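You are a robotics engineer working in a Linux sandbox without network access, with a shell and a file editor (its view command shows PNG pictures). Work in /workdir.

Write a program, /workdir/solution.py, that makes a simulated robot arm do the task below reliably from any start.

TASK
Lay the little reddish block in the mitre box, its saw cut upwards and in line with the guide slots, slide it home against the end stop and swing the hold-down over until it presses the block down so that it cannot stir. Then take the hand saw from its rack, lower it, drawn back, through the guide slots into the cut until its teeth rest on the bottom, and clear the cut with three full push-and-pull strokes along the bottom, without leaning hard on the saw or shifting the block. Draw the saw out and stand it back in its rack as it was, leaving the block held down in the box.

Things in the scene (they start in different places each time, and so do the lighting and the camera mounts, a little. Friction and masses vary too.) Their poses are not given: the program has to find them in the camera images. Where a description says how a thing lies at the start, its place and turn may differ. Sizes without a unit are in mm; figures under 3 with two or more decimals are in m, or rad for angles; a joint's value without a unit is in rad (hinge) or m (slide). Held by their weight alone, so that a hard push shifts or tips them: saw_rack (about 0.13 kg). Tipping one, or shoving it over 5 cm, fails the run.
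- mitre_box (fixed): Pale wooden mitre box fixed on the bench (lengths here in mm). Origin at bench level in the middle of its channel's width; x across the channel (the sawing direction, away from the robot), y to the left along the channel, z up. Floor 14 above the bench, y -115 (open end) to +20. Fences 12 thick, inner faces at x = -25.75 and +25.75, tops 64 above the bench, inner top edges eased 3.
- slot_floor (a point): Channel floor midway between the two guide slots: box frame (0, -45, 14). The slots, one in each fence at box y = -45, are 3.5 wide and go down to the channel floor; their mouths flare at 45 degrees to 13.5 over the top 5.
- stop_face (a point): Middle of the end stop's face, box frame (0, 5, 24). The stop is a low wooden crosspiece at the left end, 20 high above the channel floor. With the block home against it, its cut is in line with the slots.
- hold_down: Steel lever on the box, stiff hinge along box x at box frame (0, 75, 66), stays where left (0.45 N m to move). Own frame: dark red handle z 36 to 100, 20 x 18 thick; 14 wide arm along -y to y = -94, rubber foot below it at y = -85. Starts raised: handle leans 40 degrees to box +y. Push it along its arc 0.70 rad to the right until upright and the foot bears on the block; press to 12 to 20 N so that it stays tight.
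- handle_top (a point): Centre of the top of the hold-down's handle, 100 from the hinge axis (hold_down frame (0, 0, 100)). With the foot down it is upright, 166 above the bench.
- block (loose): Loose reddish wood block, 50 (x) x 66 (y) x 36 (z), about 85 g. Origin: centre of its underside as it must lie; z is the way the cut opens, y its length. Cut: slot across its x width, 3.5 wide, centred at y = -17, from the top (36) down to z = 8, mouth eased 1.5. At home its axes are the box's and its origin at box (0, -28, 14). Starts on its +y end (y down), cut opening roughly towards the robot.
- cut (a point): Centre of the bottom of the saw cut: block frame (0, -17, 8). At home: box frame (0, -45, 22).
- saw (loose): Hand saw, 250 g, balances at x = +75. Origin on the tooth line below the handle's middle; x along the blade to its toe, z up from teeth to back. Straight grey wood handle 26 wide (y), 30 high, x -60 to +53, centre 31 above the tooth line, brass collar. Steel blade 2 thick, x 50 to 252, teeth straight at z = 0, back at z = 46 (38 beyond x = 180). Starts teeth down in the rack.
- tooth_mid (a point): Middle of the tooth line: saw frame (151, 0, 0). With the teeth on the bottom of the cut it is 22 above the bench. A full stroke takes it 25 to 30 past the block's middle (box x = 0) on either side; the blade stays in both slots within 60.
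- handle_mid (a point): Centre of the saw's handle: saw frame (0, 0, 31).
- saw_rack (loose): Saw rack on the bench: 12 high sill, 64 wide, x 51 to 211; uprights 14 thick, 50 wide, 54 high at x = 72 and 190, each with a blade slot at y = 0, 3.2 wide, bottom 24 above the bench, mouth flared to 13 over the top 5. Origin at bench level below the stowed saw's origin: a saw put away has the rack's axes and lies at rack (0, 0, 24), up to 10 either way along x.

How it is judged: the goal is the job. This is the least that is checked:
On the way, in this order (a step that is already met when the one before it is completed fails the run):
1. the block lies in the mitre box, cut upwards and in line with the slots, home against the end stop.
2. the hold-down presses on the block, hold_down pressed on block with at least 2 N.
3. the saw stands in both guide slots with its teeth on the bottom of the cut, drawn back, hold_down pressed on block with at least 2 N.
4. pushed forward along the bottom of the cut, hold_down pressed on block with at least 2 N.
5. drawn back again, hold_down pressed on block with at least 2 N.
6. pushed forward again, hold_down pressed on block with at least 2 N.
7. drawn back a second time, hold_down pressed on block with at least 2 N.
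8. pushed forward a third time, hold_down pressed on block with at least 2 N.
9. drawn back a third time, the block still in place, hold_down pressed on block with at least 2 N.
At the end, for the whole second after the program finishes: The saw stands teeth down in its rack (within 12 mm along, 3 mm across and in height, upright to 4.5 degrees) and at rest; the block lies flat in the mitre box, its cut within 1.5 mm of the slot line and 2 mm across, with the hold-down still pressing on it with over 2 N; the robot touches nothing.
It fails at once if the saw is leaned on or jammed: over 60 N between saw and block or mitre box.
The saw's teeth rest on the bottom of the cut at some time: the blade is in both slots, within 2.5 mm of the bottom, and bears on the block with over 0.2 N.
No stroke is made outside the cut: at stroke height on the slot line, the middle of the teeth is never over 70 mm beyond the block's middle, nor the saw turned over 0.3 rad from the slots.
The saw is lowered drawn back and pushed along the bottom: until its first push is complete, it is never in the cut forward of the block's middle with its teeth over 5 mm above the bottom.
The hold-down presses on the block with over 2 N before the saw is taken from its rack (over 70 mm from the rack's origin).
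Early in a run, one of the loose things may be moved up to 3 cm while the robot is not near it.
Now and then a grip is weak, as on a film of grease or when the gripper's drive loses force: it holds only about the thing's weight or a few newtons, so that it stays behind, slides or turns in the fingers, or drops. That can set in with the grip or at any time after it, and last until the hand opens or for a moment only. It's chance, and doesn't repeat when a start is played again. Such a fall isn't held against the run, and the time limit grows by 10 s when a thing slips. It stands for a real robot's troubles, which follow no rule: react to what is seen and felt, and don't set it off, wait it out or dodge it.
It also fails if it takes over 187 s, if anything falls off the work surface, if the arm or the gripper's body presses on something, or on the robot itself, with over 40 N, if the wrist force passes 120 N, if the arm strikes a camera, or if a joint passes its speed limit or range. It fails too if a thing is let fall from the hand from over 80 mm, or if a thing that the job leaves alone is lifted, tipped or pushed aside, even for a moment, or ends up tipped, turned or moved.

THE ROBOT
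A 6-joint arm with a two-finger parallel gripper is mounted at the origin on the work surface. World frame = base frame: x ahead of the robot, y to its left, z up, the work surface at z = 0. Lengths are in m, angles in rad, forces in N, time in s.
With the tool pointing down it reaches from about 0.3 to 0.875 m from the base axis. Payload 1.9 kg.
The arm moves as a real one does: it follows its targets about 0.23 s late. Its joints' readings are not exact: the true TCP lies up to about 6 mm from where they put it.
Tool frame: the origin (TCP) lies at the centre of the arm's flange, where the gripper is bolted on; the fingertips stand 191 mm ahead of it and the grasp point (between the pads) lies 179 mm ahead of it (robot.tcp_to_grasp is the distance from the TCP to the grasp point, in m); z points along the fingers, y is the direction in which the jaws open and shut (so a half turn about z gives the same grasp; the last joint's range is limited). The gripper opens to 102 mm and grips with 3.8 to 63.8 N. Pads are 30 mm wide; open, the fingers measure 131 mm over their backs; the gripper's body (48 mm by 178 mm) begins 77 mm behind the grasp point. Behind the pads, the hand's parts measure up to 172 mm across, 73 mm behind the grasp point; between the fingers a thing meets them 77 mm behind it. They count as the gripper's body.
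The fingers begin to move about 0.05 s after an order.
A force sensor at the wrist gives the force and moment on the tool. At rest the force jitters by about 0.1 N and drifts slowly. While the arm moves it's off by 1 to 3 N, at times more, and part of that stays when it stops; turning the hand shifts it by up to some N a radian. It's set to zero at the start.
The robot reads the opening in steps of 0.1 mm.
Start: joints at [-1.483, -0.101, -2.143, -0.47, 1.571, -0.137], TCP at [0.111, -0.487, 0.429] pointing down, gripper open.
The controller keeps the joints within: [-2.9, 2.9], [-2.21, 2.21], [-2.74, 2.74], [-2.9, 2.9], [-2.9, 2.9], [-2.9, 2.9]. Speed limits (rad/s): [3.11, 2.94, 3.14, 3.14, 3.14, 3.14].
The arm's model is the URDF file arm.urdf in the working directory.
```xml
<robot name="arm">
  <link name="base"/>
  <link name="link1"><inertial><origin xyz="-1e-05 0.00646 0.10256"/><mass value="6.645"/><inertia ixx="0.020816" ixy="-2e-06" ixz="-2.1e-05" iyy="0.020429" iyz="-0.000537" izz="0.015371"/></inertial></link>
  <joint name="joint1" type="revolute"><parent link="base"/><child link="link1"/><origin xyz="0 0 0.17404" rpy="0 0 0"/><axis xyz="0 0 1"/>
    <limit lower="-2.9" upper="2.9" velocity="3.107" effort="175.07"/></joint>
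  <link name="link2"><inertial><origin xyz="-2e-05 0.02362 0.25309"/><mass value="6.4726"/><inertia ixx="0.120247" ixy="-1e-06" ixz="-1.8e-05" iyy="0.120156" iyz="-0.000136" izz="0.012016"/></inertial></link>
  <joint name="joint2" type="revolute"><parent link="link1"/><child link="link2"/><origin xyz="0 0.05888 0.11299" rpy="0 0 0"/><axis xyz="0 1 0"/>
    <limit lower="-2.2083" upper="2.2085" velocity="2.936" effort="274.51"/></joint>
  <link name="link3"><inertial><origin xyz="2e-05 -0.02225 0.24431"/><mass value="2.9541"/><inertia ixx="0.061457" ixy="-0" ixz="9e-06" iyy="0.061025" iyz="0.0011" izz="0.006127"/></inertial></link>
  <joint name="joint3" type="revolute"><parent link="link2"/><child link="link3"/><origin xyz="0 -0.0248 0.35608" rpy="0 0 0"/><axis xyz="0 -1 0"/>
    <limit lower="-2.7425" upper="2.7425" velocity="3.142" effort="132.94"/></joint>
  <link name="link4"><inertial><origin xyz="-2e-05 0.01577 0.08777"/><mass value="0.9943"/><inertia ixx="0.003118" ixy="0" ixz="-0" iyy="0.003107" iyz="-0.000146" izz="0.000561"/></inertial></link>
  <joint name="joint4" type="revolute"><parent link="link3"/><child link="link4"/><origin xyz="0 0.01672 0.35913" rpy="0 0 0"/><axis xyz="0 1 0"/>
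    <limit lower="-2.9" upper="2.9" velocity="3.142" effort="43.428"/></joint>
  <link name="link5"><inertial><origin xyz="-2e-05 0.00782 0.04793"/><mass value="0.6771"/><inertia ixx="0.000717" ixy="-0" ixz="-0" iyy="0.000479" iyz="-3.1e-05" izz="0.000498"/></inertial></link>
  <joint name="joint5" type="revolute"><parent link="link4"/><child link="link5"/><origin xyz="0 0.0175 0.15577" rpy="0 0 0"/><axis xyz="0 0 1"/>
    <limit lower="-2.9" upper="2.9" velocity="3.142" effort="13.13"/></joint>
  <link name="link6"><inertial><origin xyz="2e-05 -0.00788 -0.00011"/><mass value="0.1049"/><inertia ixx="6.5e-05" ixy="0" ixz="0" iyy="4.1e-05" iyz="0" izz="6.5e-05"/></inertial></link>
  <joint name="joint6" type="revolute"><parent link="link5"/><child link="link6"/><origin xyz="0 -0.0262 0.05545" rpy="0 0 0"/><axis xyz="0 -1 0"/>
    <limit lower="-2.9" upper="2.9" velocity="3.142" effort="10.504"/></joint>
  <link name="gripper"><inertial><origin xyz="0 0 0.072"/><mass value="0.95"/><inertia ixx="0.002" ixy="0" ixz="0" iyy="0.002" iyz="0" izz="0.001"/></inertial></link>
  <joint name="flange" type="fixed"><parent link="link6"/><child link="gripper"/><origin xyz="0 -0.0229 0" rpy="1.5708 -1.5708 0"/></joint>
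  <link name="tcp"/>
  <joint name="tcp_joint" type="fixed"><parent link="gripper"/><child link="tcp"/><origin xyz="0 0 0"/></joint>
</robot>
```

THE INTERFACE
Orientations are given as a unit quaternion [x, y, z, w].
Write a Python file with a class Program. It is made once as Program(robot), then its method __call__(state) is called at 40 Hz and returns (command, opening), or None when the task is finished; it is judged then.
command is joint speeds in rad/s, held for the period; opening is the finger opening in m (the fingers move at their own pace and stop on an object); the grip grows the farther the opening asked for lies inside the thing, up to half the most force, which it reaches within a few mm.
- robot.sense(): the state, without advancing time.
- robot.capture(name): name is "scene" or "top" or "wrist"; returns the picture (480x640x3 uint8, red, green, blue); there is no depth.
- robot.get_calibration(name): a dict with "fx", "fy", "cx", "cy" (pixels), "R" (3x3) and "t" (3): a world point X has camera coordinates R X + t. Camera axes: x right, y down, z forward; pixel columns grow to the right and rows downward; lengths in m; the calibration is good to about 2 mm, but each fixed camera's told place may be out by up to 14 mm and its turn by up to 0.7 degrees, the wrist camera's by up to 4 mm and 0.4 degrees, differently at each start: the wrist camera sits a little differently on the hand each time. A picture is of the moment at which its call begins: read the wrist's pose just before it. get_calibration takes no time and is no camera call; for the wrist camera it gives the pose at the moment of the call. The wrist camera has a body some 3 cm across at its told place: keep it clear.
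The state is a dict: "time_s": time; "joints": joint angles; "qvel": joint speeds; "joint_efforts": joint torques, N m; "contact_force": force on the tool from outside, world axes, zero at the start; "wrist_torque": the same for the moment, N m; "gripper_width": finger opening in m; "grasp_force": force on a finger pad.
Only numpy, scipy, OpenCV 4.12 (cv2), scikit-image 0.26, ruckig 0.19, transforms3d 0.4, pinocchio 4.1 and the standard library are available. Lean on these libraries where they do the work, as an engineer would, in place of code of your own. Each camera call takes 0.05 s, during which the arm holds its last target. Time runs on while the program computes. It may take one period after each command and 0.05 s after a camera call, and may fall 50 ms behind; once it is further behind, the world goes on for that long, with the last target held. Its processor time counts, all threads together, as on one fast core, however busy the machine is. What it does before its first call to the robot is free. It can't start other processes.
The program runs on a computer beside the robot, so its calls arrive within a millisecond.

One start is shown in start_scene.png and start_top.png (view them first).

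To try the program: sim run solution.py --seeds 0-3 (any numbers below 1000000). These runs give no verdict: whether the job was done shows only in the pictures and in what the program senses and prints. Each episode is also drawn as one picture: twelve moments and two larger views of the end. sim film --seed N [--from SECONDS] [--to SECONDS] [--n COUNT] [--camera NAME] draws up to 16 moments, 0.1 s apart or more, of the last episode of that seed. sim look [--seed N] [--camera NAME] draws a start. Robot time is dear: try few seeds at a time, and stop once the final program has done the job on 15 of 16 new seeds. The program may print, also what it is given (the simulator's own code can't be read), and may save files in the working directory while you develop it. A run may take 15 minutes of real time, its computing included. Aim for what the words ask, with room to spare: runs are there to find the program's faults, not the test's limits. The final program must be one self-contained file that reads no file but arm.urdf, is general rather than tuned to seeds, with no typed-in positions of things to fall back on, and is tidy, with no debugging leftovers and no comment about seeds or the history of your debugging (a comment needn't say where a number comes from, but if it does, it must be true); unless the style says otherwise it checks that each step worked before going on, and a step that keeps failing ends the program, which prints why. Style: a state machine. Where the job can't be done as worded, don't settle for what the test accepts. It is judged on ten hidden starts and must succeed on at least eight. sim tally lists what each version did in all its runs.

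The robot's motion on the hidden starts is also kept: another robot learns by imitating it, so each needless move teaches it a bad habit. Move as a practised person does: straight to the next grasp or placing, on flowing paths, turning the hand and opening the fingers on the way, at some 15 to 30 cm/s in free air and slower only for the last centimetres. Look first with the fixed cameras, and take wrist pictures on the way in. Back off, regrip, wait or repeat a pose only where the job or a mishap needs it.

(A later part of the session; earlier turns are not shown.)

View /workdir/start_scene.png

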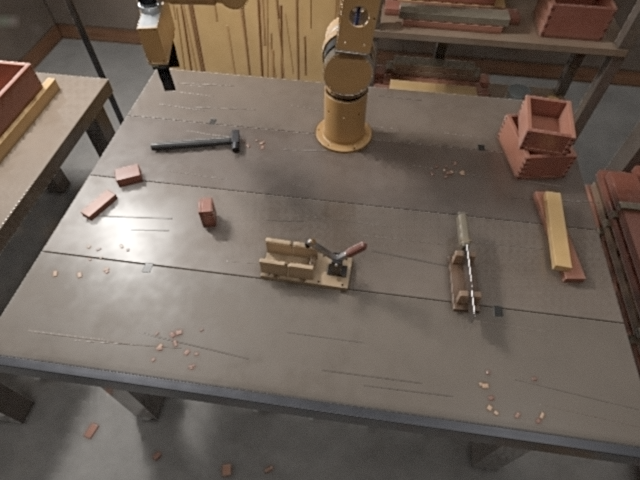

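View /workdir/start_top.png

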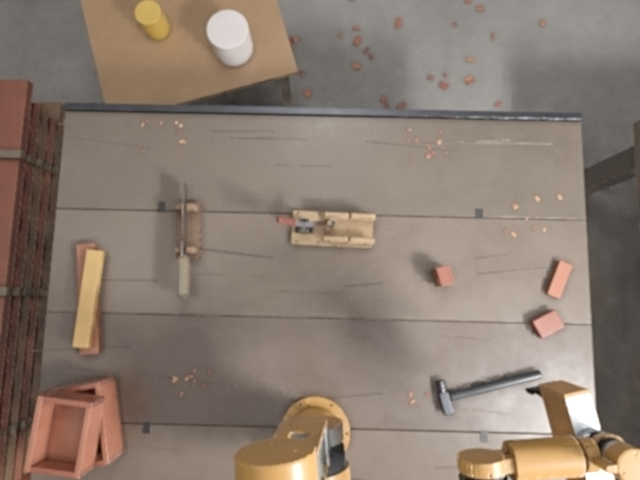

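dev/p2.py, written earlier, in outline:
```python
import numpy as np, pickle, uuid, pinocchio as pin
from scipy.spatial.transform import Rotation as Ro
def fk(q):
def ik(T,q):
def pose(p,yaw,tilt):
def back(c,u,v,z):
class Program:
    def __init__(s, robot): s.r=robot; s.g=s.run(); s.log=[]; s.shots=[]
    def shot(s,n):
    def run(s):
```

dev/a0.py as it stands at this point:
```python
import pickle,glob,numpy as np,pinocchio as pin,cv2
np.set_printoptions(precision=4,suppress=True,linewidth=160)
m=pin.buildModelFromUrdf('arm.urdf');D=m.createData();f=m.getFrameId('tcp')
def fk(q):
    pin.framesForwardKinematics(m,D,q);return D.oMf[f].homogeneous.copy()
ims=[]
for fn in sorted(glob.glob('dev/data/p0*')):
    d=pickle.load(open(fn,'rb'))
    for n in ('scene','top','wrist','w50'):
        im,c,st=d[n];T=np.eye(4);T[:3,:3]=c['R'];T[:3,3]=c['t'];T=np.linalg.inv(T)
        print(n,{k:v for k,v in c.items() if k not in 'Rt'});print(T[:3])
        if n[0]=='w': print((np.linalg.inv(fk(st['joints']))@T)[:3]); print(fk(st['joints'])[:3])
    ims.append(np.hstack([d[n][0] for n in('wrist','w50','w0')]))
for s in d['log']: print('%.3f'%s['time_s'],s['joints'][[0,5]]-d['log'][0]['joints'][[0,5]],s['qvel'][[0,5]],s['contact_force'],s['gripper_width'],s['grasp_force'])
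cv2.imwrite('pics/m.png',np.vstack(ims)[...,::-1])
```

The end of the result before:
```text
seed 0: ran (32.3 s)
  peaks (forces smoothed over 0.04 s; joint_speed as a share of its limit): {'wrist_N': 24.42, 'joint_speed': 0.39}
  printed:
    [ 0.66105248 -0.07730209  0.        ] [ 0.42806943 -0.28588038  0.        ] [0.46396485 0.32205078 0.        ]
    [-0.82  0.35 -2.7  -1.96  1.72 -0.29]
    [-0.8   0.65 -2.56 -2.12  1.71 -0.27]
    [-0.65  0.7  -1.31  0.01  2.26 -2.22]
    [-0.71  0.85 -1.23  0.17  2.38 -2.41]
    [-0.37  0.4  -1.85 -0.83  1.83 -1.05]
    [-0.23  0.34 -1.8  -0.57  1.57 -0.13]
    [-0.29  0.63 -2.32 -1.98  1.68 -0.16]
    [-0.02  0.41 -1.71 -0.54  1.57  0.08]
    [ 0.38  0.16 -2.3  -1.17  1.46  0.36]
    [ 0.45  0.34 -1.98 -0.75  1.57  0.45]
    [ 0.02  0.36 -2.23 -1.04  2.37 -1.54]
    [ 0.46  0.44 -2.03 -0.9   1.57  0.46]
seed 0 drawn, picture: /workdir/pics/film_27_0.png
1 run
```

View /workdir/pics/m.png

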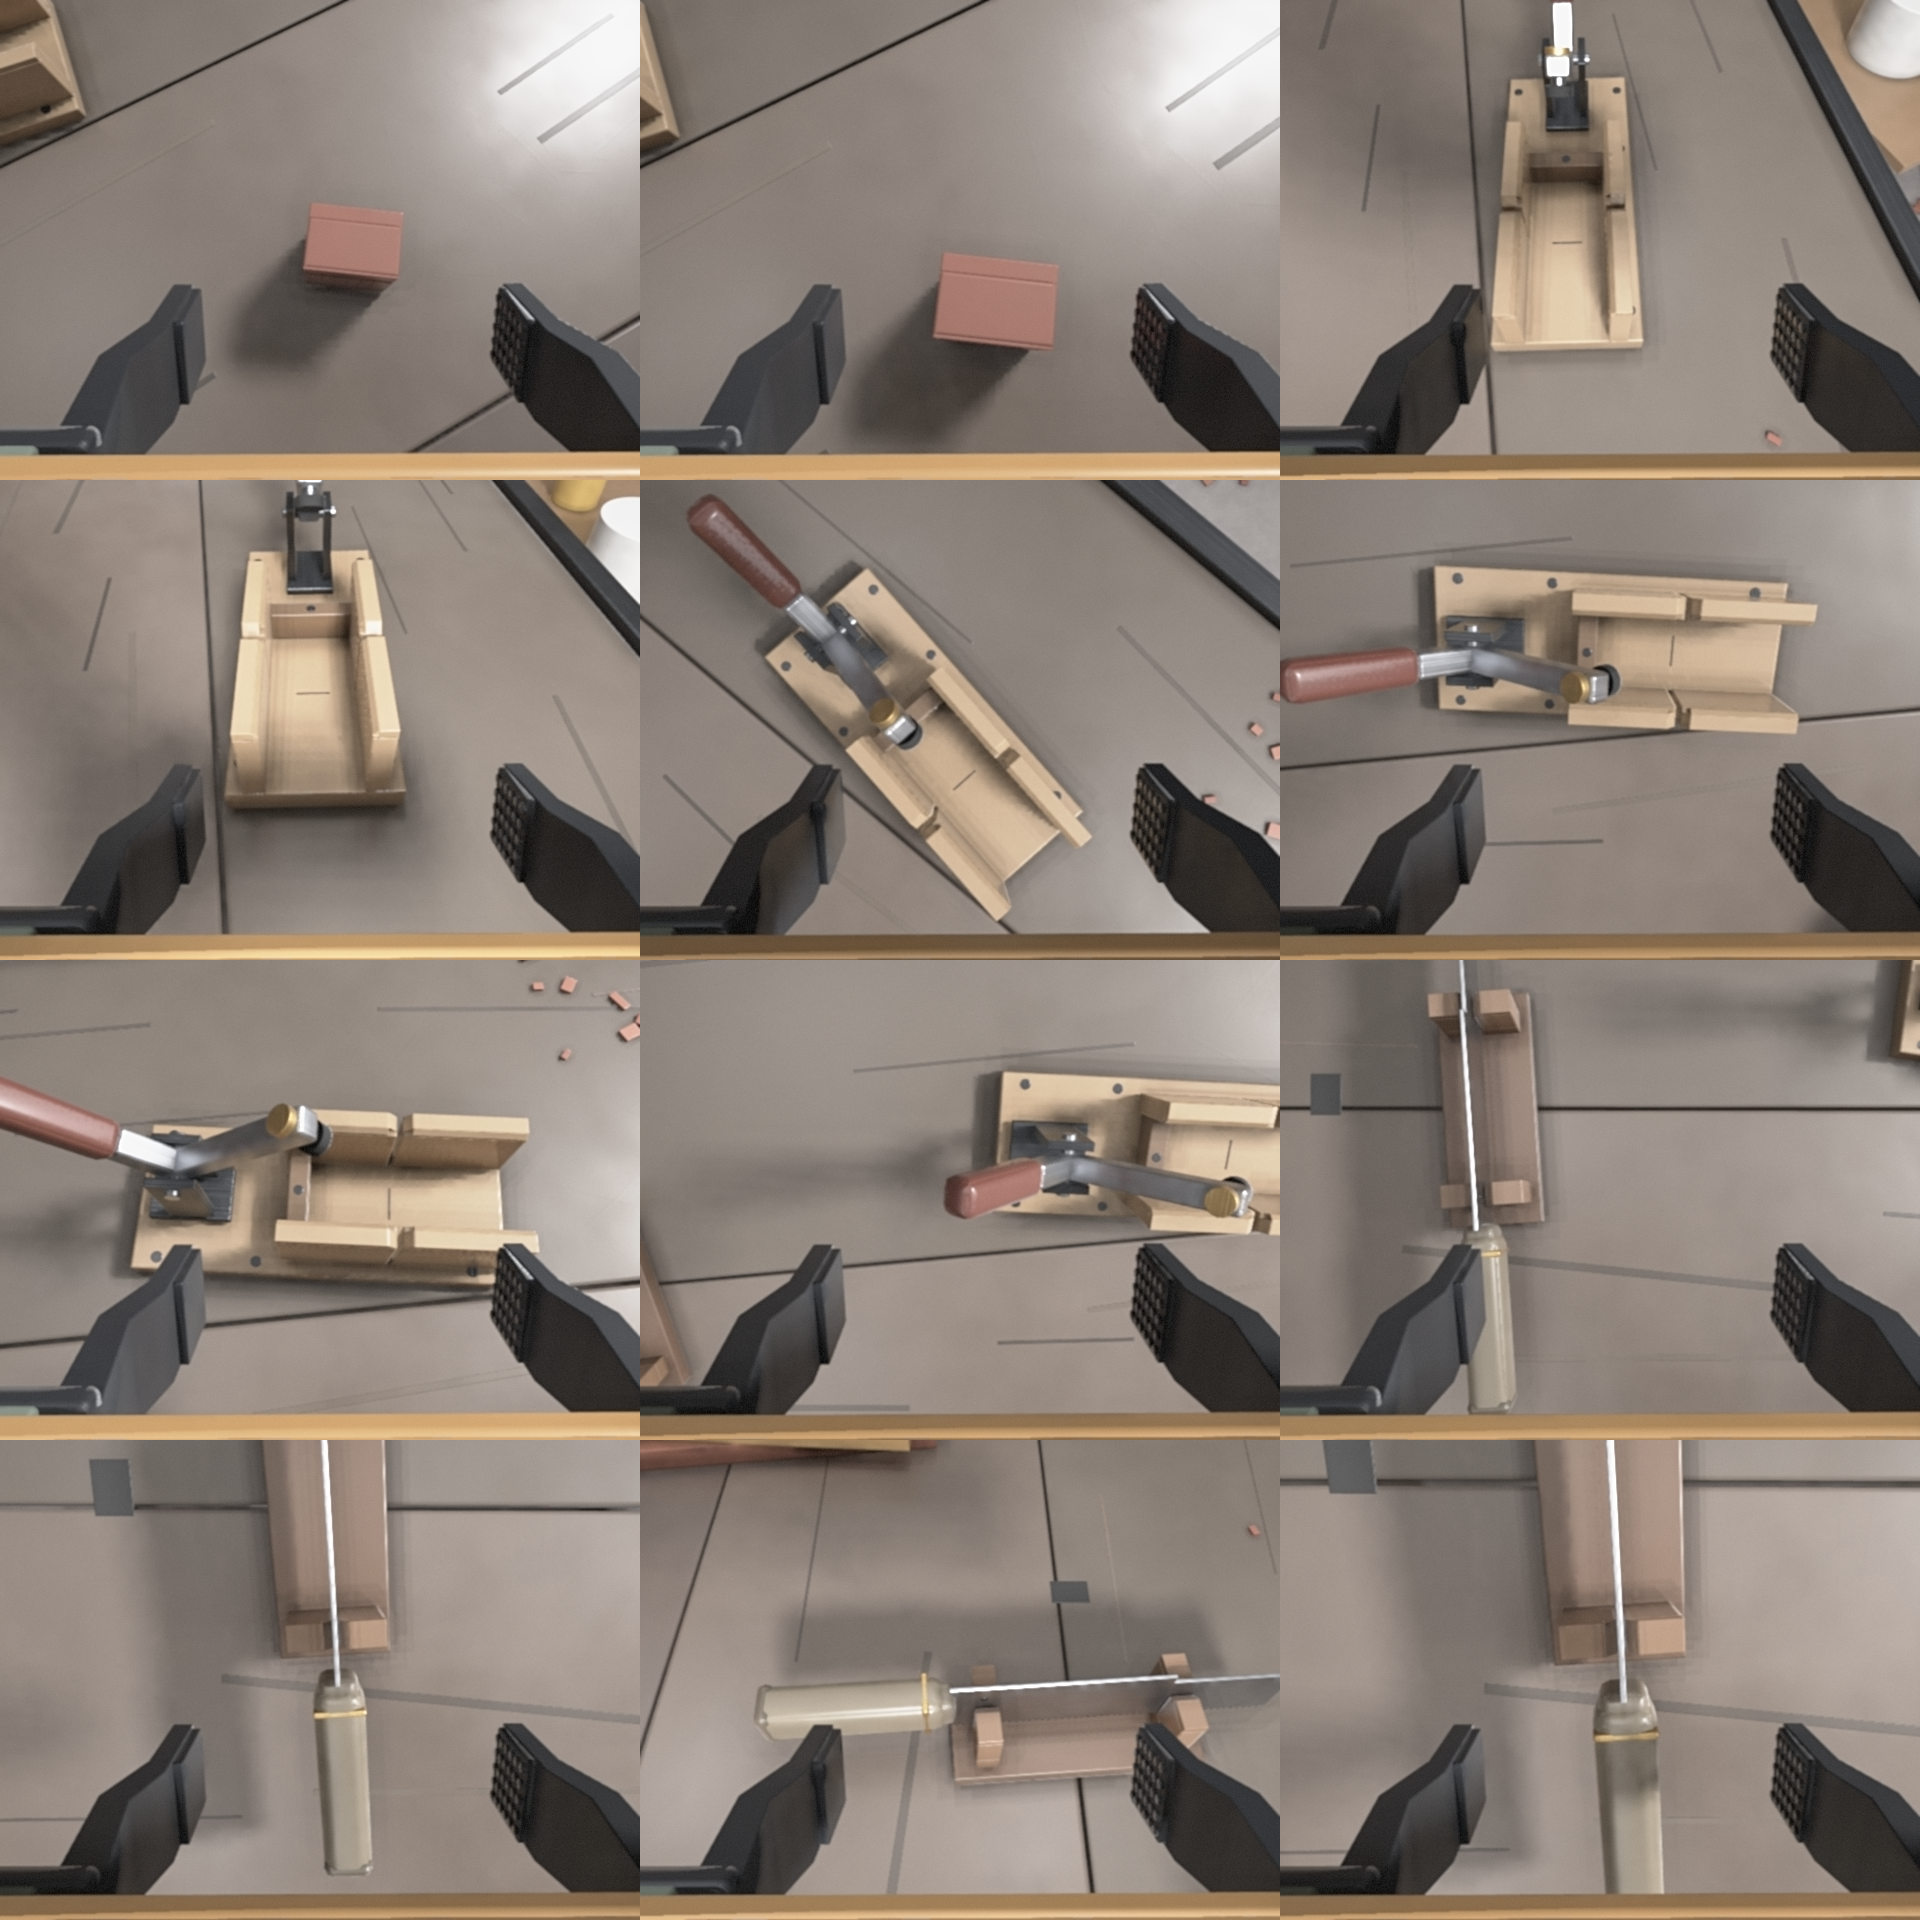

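```bash
cd /workdir; cat > dev/a1.py <<'E'
import pickle,numpy as np,cv2,sys
sys.path.insert(0,'dev')
from p2 import fk
def plot(t,series,fn,W=1800,H=260):
    out=[]
    for name,Y in series:
        Y=np.asarray(Y,float).reshape(len(t),-1);im=np.full((H,W,3),255,np.uint8)
        lo,hi=np.nanmin(Y),np.nanmax(Y);hi+=1e-9
        X=((t-t[0])/(t[-1]-t[0])*(W-70)+60)
        step=10**np.floor(np.log10((hi-lo)/2));step*=1 if (hi-lo)/step<8 else 2
        for v in np.arange(np.ceil(lo/step)*step,hi,step):
            y=int(H-15-(v-lo)/(hi-lo)*(H-30));cv2.line(im,(60,y),(W,y),(220,220,220));cv2.putText(im,'%.4g'%round(v,6),(2,y+4),0,.4,(0,0,0))
        for v in np.arange(np.ceil(t[0]),t[-1],1 if t[-1]-t[0]<60 else 5):
            x=int((v-t[0])/(t[-1]-t[0])*(W-70)+60);cv2.line(im,(x,0),(x,H),(220,220,220));cv2.putText(im,'%d'%v,(x,H-2),0,.4,(0,0,0))
        for k in range(Y.shape[1]):
            cv2.polylines(im,[np.c_[X,H-15-(Y[:,k]-lo)/(hi-lo)*(H-30)].astype(np.int32)],False,[(0,0,220),(0,160,0),(220,0,0),(0,160,200),(200,0,200),(0,0,0)][k%6],1,16)
        cv2.putText(im,name,(70,14),0,.5,(0,0,0));out.append(im)
    cv2.imwrite(fn,np.vstack(out))
if __name__=='__main__':
    d=pickle.load(open('dev/data/survey_0.pkl','rb'));L=d['log'];t=np.array([s['time_s'] for s in L])
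    F=np.array([s['contact_force'] for s in L]);M=np.array([s['wrist_torque'] for s in L])
    print([round(s[3]['time_s'],1) for s in d['shots']], t[np.linalg.norm(F,axis=1).argmax()])
    plot(t,[('F',F.clip(-6,6)),('M',M.clip(-.6,.6)),('qv',[s['qvel'] for s in L])],'pics/m.png')
    ims=[pickle.load(open(f'dev/data/start_{i}.pkl','rb'))['wrist'][0][260:] for i in range(24)]
    cv2.imwrite('pics/m2.png',np.vstack([cv2.resize(d['shots'][9+3][1][260:],None,fx=3,fy=3,interpolation=2)]+[np.hstack(ims[i:i+3]) for i in range(0,12,3)])[...,::-1])
E
python3 dev/a1.py
```

View /workdir/pics/m.png

View /workdir/pics/m2.png

```text
[0.0, 0.1, 0.1, 3.0, 4.6, 8.5, 10.1, 12.8, 14.8, 17.6, 20.4, 22.0, 23.7, 27.3, 30.9] 19.15
```

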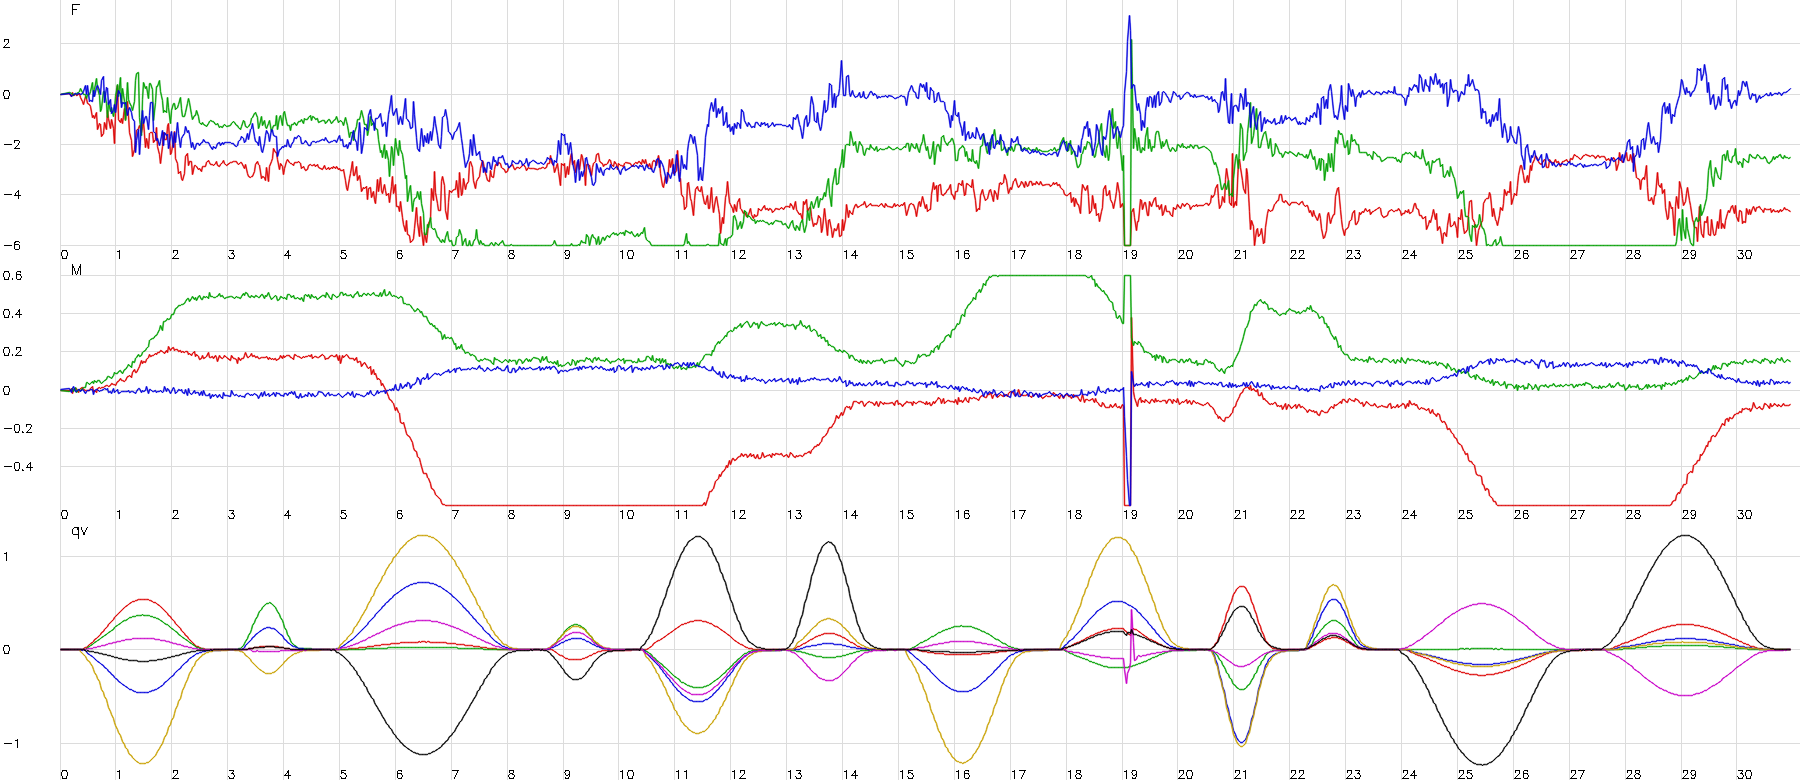

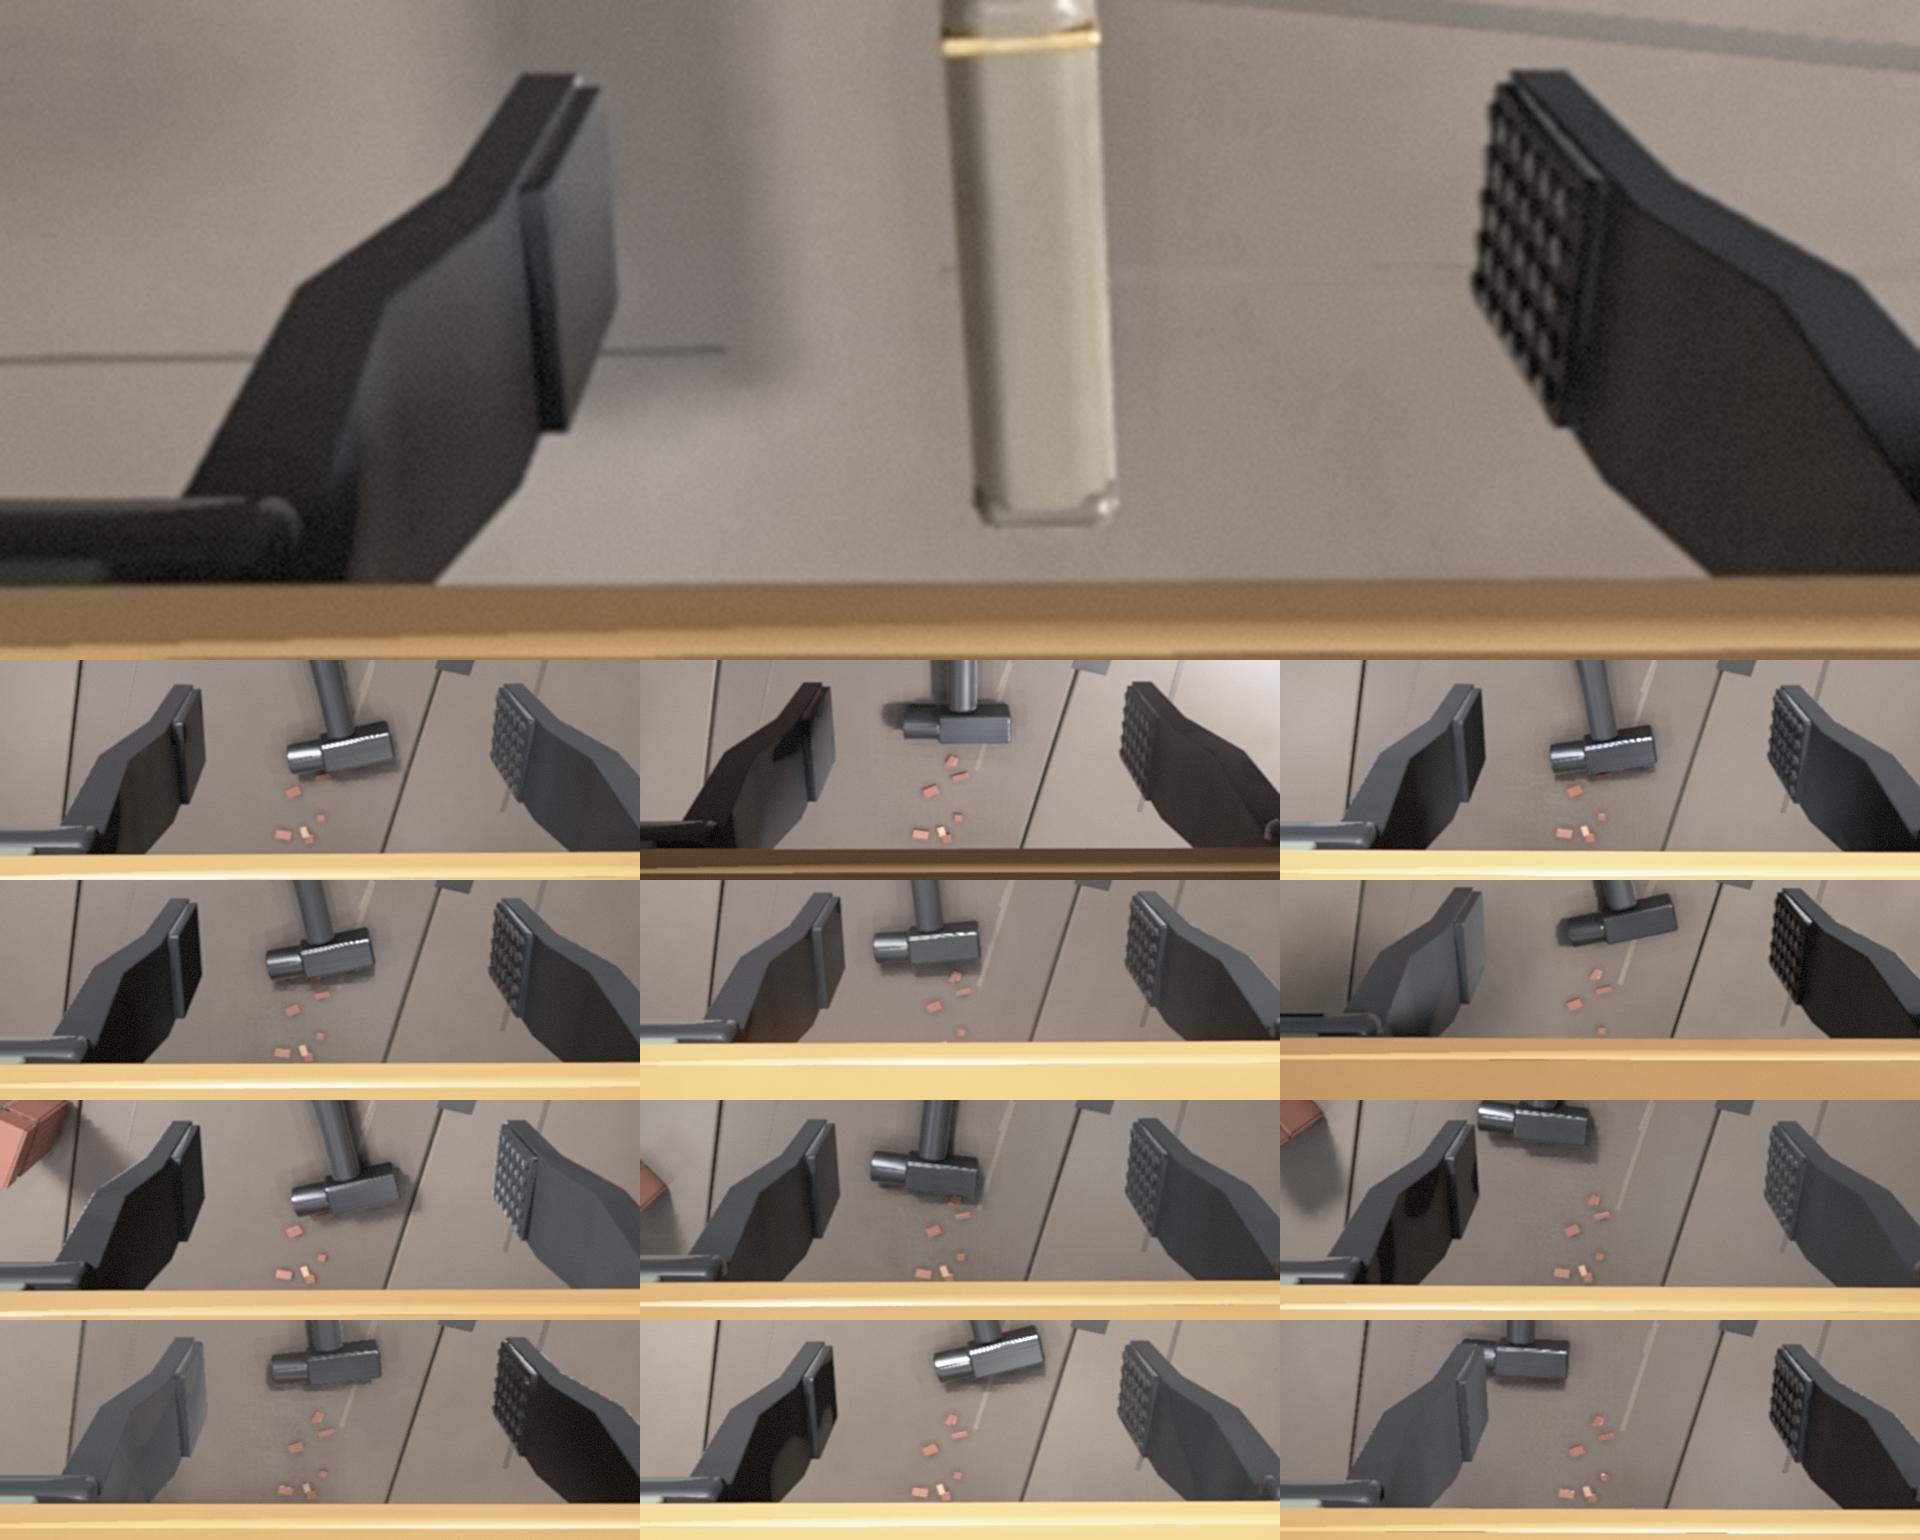

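```bash
cd /workdir; python3 -c "
import pickle,cv2,numpy as np
out=[]
for i in (0,1,2,5,9,12,15,17):
    d=pickle.load(open(f'dev/data/start_{i}.pkl','rb'));row=[]
    for n,sl in (('top',np.s_[130:350,100:580]),('scene',np.s_[140:360,80:560])):
        L=np.log(cv2.GaussianBlur(d[n][0].astype(np.float32),(0,0),.7)+10)
        a=(L[...,0]-L[...,1])[sl];b=(L[...,1]-L[...,2])[sl];print(i,n,np.median(a),np.median(b))
        a=a-np.median(a);b=b-np.median(b)
        row+=[cv2.applyColorMap((x*500+80).clip(0,255).astype(np.uint8),cv2.COLORMAP_TURBO) for x in (a-.5*b,b-a)]
    out.append(np.hstack(row))
bar=cv2.applyColorMap(np.tile(np.linspace(0,255,1920).astype(np.uint8),(30,1)),cv2.COLORMAP_TURBO)
for v in np.arange(-.15,.35,.05): cv2.putText(bar,'|%.2f'%v,(int((v*500+80)/255*1920),20),0,.5,(0,0,0))
cv2.imwrite('pics/m.png',np.vstack(out+[bar]))
"
```

View /workdir/pics/m.png

```text
0 top 0.07350159 0.07856488
0 scene 0.08277726 0.0717392
1 top 0.07305288 0.08775258
1 scene 0.07935643 0.067270994
2 top 0.07429552 0.07149243
2 scene 0.096009016 0.080111265
5 top 0.06890917 0.0824461
5 scene 0.08480811 0.07376289
9 top 0.083311796 0.09109831
9 scene 0.09059477 0.0703907
12 top 0.07847595 0.07888293
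12 scene 0.07296014 0.07150197
15 top 0.0782671 0.08659363
15 scene 0.0767014 0.065929174
17 top 0.07251668 0.06847167
17 scene 0.08707976 0.08891773
```

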